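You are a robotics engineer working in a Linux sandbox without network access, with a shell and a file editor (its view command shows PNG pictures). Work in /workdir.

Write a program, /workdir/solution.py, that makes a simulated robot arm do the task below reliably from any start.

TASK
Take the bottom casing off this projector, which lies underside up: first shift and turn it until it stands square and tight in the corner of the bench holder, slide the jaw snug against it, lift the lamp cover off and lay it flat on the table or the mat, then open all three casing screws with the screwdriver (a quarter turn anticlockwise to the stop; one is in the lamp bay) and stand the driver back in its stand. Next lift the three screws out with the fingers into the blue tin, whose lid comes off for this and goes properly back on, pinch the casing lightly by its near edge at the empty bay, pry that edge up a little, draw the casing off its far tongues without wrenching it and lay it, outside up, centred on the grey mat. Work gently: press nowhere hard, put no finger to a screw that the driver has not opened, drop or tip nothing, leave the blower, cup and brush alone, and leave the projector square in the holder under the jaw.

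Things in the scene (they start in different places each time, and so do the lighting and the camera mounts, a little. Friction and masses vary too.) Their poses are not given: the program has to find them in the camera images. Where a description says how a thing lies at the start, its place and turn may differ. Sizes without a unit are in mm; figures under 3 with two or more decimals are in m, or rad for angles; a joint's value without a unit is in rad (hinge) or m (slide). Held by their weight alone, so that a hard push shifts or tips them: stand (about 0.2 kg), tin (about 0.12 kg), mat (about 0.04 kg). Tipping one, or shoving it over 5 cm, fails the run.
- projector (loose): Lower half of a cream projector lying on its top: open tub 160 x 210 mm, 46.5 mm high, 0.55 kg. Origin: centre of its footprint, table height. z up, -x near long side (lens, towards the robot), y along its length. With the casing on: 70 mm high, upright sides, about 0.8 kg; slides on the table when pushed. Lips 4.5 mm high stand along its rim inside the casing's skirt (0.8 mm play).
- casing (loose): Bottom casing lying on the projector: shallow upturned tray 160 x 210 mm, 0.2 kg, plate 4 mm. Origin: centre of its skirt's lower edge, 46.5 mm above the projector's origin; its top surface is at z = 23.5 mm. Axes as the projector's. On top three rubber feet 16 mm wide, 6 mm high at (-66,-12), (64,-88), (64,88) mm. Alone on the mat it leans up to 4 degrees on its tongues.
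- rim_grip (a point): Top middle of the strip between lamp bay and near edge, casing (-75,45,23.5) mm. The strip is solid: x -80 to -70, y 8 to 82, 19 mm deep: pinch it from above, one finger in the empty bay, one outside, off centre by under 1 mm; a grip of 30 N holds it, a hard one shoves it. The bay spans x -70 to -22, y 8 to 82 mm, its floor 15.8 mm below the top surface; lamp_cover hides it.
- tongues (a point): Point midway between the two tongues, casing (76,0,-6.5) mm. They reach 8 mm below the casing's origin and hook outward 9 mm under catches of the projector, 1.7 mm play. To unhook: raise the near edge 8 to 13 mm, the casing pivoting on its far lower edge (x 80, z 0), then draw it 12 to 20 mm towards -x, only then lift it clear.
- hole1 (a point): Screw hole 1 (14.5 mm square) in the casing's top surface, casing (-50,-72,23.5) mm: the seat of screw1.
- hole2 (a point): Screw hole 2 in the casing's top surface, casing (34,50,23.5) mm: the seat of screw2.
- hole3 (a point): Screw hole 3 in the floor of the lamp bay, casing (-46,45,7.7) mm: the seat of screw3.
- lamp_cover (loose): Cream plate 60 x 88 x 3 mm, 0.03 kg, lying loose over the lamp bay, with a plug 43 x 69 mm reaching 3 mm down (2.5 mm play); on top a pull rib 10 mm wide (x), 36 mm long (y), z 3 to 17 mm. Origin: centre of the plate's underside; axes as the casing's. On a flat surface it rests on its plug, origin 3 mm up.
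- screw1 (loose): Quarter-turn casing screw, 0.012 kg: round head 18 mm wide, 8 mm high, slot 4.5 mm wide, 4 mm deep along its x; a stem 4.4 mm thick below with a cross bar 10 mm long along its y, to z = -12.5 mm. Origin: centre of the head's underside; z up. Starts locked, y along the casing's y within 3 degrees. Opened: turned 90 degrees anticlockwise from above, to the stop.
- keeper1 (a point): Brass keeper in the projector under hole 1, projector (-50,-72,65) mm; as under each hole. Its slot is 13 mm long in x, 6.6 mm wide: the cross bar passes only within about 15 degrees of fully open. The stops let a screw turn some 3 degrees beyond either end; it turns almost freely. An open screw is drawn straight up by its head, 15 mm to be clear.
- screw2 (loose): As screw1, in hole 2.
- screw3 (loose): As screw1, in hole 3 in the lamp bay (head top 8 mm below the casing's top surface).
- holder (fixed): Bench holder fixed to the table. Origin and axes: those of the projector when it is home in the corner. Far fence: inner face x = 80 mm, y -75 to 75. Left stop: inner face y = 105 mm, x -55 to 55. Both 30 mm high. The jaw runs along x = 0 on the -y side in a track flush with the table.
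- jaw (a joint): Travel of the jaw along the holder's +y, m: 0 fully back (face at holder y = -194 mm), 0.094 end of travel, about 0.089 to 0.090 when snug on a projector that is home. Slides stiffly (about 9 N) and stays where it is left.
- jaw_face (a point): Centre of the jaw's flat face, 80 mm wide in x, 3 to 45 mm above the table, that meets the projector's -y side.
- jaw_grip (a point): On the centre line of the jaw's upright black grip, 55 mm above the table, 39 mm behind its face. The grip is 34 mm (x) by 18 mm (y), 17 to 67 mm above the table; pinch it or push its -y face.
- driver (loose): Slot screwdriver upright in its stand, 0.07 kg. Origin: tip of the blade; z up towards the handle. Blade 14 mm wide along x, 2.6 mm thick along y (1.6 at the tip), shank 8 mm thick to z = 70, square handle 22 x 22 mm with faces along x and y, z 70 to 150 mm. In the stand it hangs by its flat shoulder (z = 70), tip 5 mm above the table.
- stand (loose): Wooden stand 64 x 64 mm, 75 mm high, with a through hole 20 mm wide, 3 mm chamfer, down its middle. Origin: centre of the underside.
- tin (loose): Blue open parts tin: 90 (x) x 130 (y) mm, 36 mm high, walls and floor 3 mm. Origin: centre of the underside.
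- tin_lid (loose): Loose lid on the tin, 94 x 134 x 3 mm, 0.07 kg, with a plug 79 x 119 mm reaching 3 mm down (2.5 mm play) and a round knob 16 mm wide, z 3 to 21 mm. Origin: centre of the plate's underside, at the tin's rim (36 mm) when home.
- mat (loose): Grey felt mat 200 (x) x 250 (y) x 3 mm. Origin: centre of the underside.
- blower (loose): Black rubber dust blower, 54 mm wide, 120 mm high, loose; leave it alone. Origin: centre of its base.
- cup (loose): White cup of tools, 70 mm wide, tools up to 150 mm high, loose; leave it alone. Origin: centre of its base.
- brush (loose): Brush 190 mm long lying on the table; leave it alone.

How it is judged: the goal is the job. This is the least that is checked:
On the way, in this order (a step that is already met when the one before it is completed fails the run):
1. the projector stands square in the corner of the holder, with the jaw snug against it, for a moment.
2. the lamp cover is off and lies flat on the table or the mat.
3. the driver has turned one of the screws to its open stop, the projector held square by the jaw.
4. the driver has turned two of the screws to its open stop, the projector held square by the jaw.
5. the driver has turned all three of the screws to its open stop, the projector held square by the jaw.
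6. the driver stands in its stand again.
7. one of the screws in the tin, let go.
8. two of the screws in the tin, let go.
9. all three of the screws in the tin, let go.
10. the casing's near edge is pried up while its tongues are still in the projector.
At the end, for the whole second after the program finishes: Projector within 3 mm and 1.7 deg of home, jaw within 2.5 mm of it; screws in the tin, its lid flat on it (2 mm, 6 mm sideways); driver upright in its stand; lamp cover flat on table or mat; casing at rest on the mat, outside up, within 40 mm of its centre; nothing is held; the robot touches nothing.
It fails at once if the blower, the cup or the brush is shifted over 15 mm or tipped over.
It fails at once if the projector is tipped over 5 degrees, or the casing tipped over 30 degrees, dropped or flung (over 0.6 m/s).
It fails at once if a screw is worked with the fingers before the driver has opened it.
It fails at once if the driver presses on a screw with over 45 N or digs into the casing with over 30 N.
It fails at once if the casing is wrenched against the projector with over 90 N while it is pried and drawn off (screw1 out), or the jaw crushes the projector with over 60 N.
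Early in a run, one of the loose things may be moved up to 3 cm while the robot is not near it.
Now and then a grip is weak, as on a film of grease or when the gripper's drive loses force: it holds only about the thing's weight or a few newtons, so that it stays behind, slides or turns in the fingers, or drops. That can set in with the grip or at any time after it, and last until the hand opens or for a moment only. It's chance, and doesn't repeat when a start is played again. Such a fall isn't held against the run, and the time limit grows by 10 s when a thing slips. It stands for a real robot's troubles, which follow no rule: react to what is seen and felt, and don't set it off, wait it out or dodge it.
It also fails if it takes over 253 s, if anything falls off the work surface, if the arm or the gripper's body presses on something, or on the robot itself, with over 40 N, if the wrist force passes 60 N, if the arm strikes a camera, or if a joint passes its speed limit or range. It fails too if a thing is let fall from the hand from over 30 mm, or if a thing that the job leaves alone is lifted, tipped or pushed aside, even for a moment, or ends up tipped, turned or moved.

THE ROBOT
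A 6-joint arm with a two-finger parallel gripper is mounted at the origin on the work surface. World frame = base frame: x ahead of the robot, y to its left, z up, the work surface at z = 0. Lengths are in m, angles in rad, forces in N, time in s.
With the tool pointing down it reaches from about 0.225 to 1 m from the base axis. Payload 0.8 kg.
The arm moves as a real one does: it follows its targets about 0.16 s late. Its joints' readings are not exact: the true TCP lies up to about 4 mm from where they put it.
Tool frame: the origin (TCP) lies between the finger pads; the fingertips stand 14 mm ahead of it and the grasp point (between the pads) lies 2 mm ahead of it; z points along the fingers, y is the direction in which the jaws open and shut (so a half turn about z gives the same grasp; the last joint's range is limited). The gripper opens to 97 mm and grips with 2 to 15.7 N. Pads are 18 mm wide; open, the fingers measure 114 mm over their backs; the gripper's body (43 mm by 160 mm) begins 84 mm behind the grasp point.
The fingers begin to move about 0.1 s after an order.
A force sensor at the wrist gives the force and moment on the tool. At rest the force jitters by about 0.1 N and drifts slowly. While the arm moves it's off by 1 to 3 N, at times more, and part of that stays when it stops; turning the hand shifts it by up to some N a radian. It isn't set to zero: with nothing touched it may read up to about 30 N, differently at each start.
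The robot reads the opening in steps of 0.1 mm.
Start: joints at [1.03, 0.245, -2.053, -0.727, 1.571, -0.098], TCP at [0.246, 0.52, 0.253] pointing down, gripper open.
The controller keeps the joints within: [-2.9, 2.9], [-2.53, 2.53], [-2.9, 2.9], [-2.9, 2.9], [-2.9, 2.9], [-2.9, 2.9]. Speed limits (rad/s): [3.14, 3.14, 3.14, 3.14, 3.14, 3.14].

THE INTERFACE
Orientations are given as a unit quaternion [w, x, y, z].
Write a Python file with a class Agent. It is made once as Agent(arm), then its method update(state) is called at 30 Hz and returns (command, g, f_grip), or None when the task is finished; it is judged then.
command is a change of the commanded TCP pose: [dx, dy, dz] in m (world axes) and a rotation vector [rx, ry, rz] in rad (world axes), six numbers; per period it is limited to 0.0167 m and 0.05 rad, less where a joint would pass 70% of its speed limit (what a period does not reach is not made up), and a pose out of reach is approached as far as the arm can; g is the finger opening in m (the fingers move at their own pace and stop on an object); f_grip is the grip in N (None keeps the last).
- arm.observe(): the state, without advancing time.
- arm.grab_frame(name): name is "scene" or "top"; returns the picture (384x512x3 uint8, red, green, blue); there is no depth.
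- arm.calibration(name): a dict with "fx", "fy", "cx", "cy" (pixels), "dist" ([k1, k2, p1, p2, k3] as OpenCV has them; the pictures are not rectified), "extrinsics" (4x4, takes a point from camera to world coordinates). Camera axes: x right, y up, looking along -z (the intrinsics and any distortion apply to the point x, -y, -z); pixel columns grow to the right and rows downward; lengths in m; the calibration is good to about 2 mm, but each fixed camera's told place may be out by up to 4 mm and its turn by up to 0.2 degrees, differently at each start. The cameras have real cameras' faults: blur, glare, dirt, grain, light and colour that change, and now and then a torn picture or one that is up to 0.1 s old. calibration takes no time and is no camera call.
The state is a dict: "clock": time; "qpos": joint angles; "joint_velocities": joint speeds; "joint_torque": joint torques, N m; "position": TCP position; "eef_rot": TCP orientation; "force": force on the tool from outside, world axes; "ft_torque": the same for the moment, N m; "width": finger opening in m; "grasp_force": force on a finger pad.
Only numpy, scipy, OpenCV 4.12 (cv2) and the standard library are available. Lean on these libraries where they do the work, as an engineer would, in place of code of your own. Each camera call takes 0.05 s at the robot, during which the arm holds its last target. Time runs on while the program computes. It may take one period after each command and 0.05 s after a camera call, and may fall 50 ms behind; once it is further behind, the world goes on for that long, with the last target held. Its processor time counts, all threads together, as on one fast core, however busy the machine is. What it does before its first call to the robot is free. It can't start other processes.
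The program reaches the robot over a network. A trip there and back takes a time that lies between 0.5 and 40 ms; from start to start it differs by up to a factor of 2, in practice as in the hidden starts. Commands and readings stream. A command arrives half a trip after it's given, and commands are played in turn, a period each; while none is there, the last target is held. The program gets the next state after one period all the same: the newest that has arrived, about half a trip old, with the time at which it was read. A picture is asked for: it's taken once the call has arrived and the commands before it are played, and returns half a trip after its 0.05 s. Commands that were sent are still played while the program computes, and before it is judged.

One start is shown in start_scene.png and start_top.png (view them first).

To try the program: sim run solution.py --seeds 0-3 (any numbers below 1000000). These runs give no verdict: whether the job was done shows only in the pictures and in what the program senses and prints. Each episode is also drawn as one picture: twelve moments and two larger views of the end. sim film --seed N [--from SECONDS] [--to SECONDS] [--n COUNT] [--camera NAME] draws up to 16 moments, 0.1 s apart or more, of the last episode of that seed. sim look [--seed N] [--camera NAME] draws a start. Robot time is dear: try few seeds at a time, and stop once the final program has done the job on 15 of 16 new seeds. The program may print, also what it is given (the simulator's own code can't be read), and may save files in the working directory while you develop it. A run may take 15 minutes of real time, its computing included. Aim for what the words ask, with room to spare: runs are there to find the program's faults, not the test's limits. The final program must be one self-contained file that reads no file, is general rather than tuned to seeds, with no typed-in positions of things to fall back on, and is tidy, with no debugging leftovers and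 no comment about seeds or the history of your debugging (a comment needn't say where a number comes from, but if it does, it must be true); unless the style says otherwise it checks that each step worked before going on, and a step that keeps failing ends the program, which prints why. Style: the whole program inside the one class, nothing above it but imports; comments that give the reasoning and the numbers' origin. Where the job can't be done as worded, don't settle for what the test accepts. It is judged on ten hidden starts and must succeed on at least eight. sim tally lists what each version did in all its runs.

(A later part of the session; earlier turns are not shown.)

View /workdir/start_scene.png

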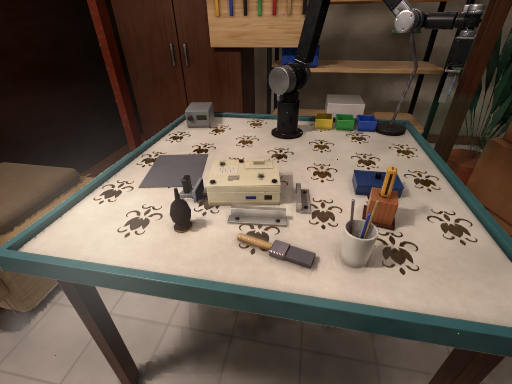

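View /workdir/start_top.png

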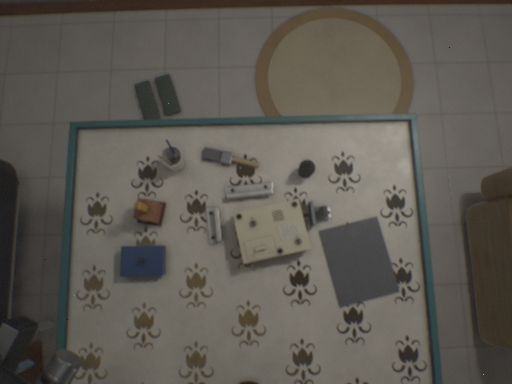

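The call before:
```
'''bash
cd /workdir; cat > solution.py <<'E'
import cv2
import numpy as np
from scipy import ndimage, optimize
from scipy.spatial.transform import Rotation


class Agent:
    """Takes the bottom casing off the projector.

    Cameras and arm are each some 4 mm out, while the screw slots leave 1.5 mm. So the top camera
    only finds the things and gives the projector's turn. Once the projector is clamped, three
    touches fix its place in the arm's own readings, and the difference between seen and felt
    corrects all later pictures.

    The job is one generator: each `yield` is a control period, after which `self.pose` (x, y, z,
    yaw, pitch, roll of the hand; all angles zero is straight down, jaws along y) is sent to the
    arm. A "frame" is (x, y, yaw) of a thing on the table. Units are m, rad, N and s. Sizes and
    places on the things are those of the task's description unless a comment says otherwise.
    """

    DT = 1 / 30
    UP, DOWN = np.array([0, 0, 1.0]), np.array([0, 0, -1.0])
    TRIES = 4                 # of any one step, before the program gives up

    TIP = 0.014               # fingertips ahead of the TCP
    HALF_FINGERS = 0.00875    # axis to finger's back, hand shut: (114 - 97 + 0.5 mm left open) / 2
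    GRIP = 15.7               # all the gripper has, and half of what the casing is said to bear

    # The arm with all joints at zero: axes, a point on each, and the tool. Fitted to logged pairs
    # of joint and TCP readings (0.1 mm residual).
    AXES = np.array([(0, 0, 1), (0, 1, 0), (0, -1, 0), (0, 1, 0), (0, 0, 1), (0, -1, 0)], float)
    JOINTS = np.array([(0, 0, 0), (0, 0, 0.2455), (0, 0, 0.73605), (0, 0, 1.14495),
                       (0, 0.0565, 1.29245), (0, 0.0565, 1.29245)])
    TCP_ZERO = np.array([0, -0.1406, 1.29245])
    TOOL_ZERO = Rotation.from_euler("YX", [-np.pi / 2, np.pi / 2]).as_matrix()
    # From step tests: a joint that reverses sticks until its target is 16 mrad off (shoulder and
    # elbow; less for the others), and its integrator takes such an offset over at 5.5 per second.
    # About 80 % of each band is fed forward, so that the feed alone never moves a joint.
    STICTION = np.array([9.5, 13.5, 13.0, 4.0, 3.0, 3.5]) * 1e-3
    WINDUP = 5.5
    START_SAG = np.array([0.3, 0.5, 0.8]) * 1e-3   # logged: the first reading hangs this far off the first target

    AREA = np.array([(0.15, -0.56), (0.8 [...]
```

```text
seed 0: ran (161.26 s, 1.34 s of it while the program computed)
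  peaks (forces smoothed over 0.04 s; joint_speed as a share of its limit): {'wrist_N': 21.19, 'joint_speed': 0.66}
  printed:
    key 20707
      22.2 s  off [-1.1852 -0.2891] -0.57
      34.1 s  gap 0.6 shift [-0.3365 -2.1389] yaw 0.05
      36.7 s  the projector is home under the jaw
      45.2 s  the lamp cover lies on the table
      52.9 s  handle share 0.00
      56.3 s  screw 1 blade 3.91
      59.8 s  screw 1 stop 113.2 0.028
      61.2 s  handle share 0.00
      65.0 s  screw 2 blade 4.08
      68.5 s  screw 2 stop 114.3 0.028
      70.0 s  handle share 0.00
      73.8 s  screw 0 blade 4.12
      77.6 s  screw 0 stop 117.8 0.026
      79.0 s  handle share 0.00
      86.0 s  handle share 0.38
      86.0 s  the screws are open and the driver is in its stand
      97.3 s  lid [ 0.4421 -1.775 ] -0.3 shut 0.0390
     101.2 s  screw 0 pull 0.5
     109.9 s  screw 1 pull 0.1
     118.6 s  screw 2 pull 0.4
     132.0 s  lid on 0.02
     132.0 s  the screws are in the tin and its lid is on
     137.2 s  unhook [ 0.7047 -0.1032 -0.5585] 0.0098
     138.3 s  unhook [ 1.6684 -0.6714 -1.2071] 0.0098
     139.1 s  unhook [ 0.4565 -0.8653 -1.5382] 0.0098
     139.9 s  unhook [ 0.2671 -0.8834 -1.7959] 0.0098
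     141.0 s  unhook [ 0.7349 -0.7472 -1.8824] 0.0098
     151.4 s  casing [-2.0847  1.3348] 0.038
     159.8 s  wall -0.8
     159.8 s  the casing lies on the mat
seed 2: ran (156.65 s, 1.57 s of it while the program computed)
  peaks (forces smoothed over 0.04 s; joint_speed as a share of its limit): {'wrist_N': 21.63, 'joint_speed': 0.63}
  printed:
    key 15351
      22.9 s  off [-1.1401  0.0051] -0.45
      34.7 s  gap 0.5 shift [-1.5366 -0.9682] yaw -0.05
      37.4 s  the projector is home under the jaw
      46.1 s  the lamp cover lies on the table
      54.0 s  handle share 0.00
      56.8 s  screw 1 blade 3.98
      60.2 s  screw 1 stop 111.7 0.025
      61.6 s  handle share 0.00
      65.5 s  screw 2 blade 4.05
      68.9 s  screw 2 stop 111.1 0.027
      70.3 s  handle share 0.00
      74.1 s  screw 0 blade 4.21
      77.6 s  screw 0 stop 113.3 0.025
      79.0 s  handle share 0.00
      85.9 s  handle share 0.48
      85.9 s  the screws are open and the driver is in its stand
      96.9 s  lid [-0.1478  0.2124] 0.5 shut 0.0389
     100.6 s  screw 0 pull 0.4
     108.2 s  screw 1 pull -0.2
     115.6 s  screw 2 pull 0.3
     128.6 s  lid on 0.01
     128.6 s  the screws are in the tin and its lid is on
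     133.6 s  unhook [ 0.776  -0.1309 -1.1175] 0.0098
     134.7 s  unhook [ 1.4321 -0.2665 -0.9395] 0.0098
     135.4 s  unhook [ 0.255  -0.7164 -1.5413] 0.0098
     136.2 s  unhook [ 0.5025 -0.5633 -1.6167] 0.0098
     137.3 s  unhook [ 0.4897 -0.1832 -1.9545] 0.0098
     147.2 s  casing [-1.4241  1.7995] 0.038
     155.2 s  wall -0.9
     155.2 s  the casing lies on the mat
seed 11: ran (181.66 s, 1.61 s of it while the program computed)
  peaks (forces smoothed over 0.04 s; joint_speed as a share of its limit): {'wrist_N': 18.16, 'joint_speed': 0.65}
  printed:
    key 12688
      24.1 s  off [0.7719 0.6938] 0.07
      36.4 s  gap 0.4 shift [ 7.4197 -0.3241] yaw 0.03
      39.0 s  the projector is home under the jaw
      47.8 s  the lamp cover lies on the table
      55.4 s  handle share 0.01
      58.6 s  screw 1 blade 3.94
      62.2 s  screw 1 stop 113.2 0.025
      63.5 s  handle share 0.00
      67.3 s  screw 2 blade 4.08
      70.8 s  screw 2 stop 112.6 0.026
      72.2 s  handle share 0.00
      76.0 s  screw 0 blade 4.15
      79.5 s  screw 0 stop 113.8 0.028
      80.9 s  handle share 0.00
      87.8 s  handle share 0.40
      87.8 s  the screws are open and the driver is in its stand
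     100.5 s  lid [-0.1224  1.5772] -0.0 shut 0.0387
     104.2 s  screw 0 pull 0.1
     111.1 s  screw 1 pull 0.8
     118.0 s  screw 2 pull 0.1
     130.3 s  lid on 1.81
     130.3 s  lid: it has not dropped into the tin
     133.5 s  knob score 0.200
     133.5 s  knob score 0.200
     160.4 s  lid on -0.07
     160.4 s  the screws are in the tin and its lid is on
     165.7 s  unhook [-0.2683  0.7118 -0.0789] 0.0098
     166.8 s  unhook [ 0.7544 -0.7425  0.0208] 0.0098
     167.6 s  unhook [ 0.3698 -0.6086 -0.9563] 0.0098
     168.3 s  unhook [ 0.1711 -0.3094 -0.7888] 0.0098
     169.4 s  unhook [ 0.0545 -0.6136 -0.5062] 0.0098
     179.4 s  giving up: the casing is not to be seen
seed 13: ran (182.29 s, 1.68 s of it while the program computed)
  peaks (forces smoothed over 0.04 s; joint_speed as a share of its limit): {'wrist_N': 17.67, 'joint_speed': 0.62}
  printed:
    key 38952
      23.1 s  off [-0.2867  0.0612] -0.05
      34.9 s  gap 0.4 shift [ 1.1434 -1.6014] yaw 0.03
      37.5 s  the projector is home under the jaw
      46.4 s  the lamp cover lies on the table
      54.1 s  handle share 0.00
      57.0 s  screw 1 blade 4.10
      60.4 s  screw 1 stop 111.7 0.029
      61.8 s  handle share 0.00
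      65.6 s  screw 2 blade 4.24
      69.1 s  screw 2 stop 111.6 0.025
      70.5 s  handle share 0.00
      74.2 s  screw 0 blade 4.31
      77.9 s  screw 0 stop 115.1 0.026
      79.3 s  handle share 0.00
      86.1 s  handle share 0.29
      86.1 s  the screws are open and the driver is in its stand
      97.1 s  lid [-0.0927  0.0375] 1.6 shut 0.0389
     102.1 s  screw 0 pull 0.5
     109.3 s  screw 1 pull 0.0
     116.5 s  screw 2 pull -0.0
     128.4 s  lid on 1.94
     128.4 s  lid: it has not dropped into the tin
     131.1 s  knob score 0.072
     131.1 s  knob score 0.074
     153.3 s  lid on 0.01
     153.3 s  the screws are in the tin and its lid is on
     158.3 s  unhook [-0.1116 -0.9966 -0.5641] 0.0098
     159.4 s  unhook [ 0.7229 -1.9662 -0.575 ] 0.0098
     160.1 s  unhook [-0.1276 -1.3621 -1.3247] 0.0098
     160.9 s  unhook [-0.0027 -1.5316 -1.9146] 0.0098
     162.0 s  unhook [ 0.4637 -1.633  -1.0371] 0.0098
     172.4 s  casing [-1.2667  2.0089] 0.038
     180.8 s  wall -0.9
     180.8 s  the casing lies on the mat
seed 0 drawn, picture: /workdir/pics/film_28_0.png
seed 2 drawn, picture: /workdir/pics/film_28_2.png
seed 11 drawn, picture: /workdir/pics/film_28_11.png
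seed 13 drawn, picture: /workdir/pics/film_28_13.png
4 run

real	6m37.492s
user	0m0.112s
sys	0m0.033s
```

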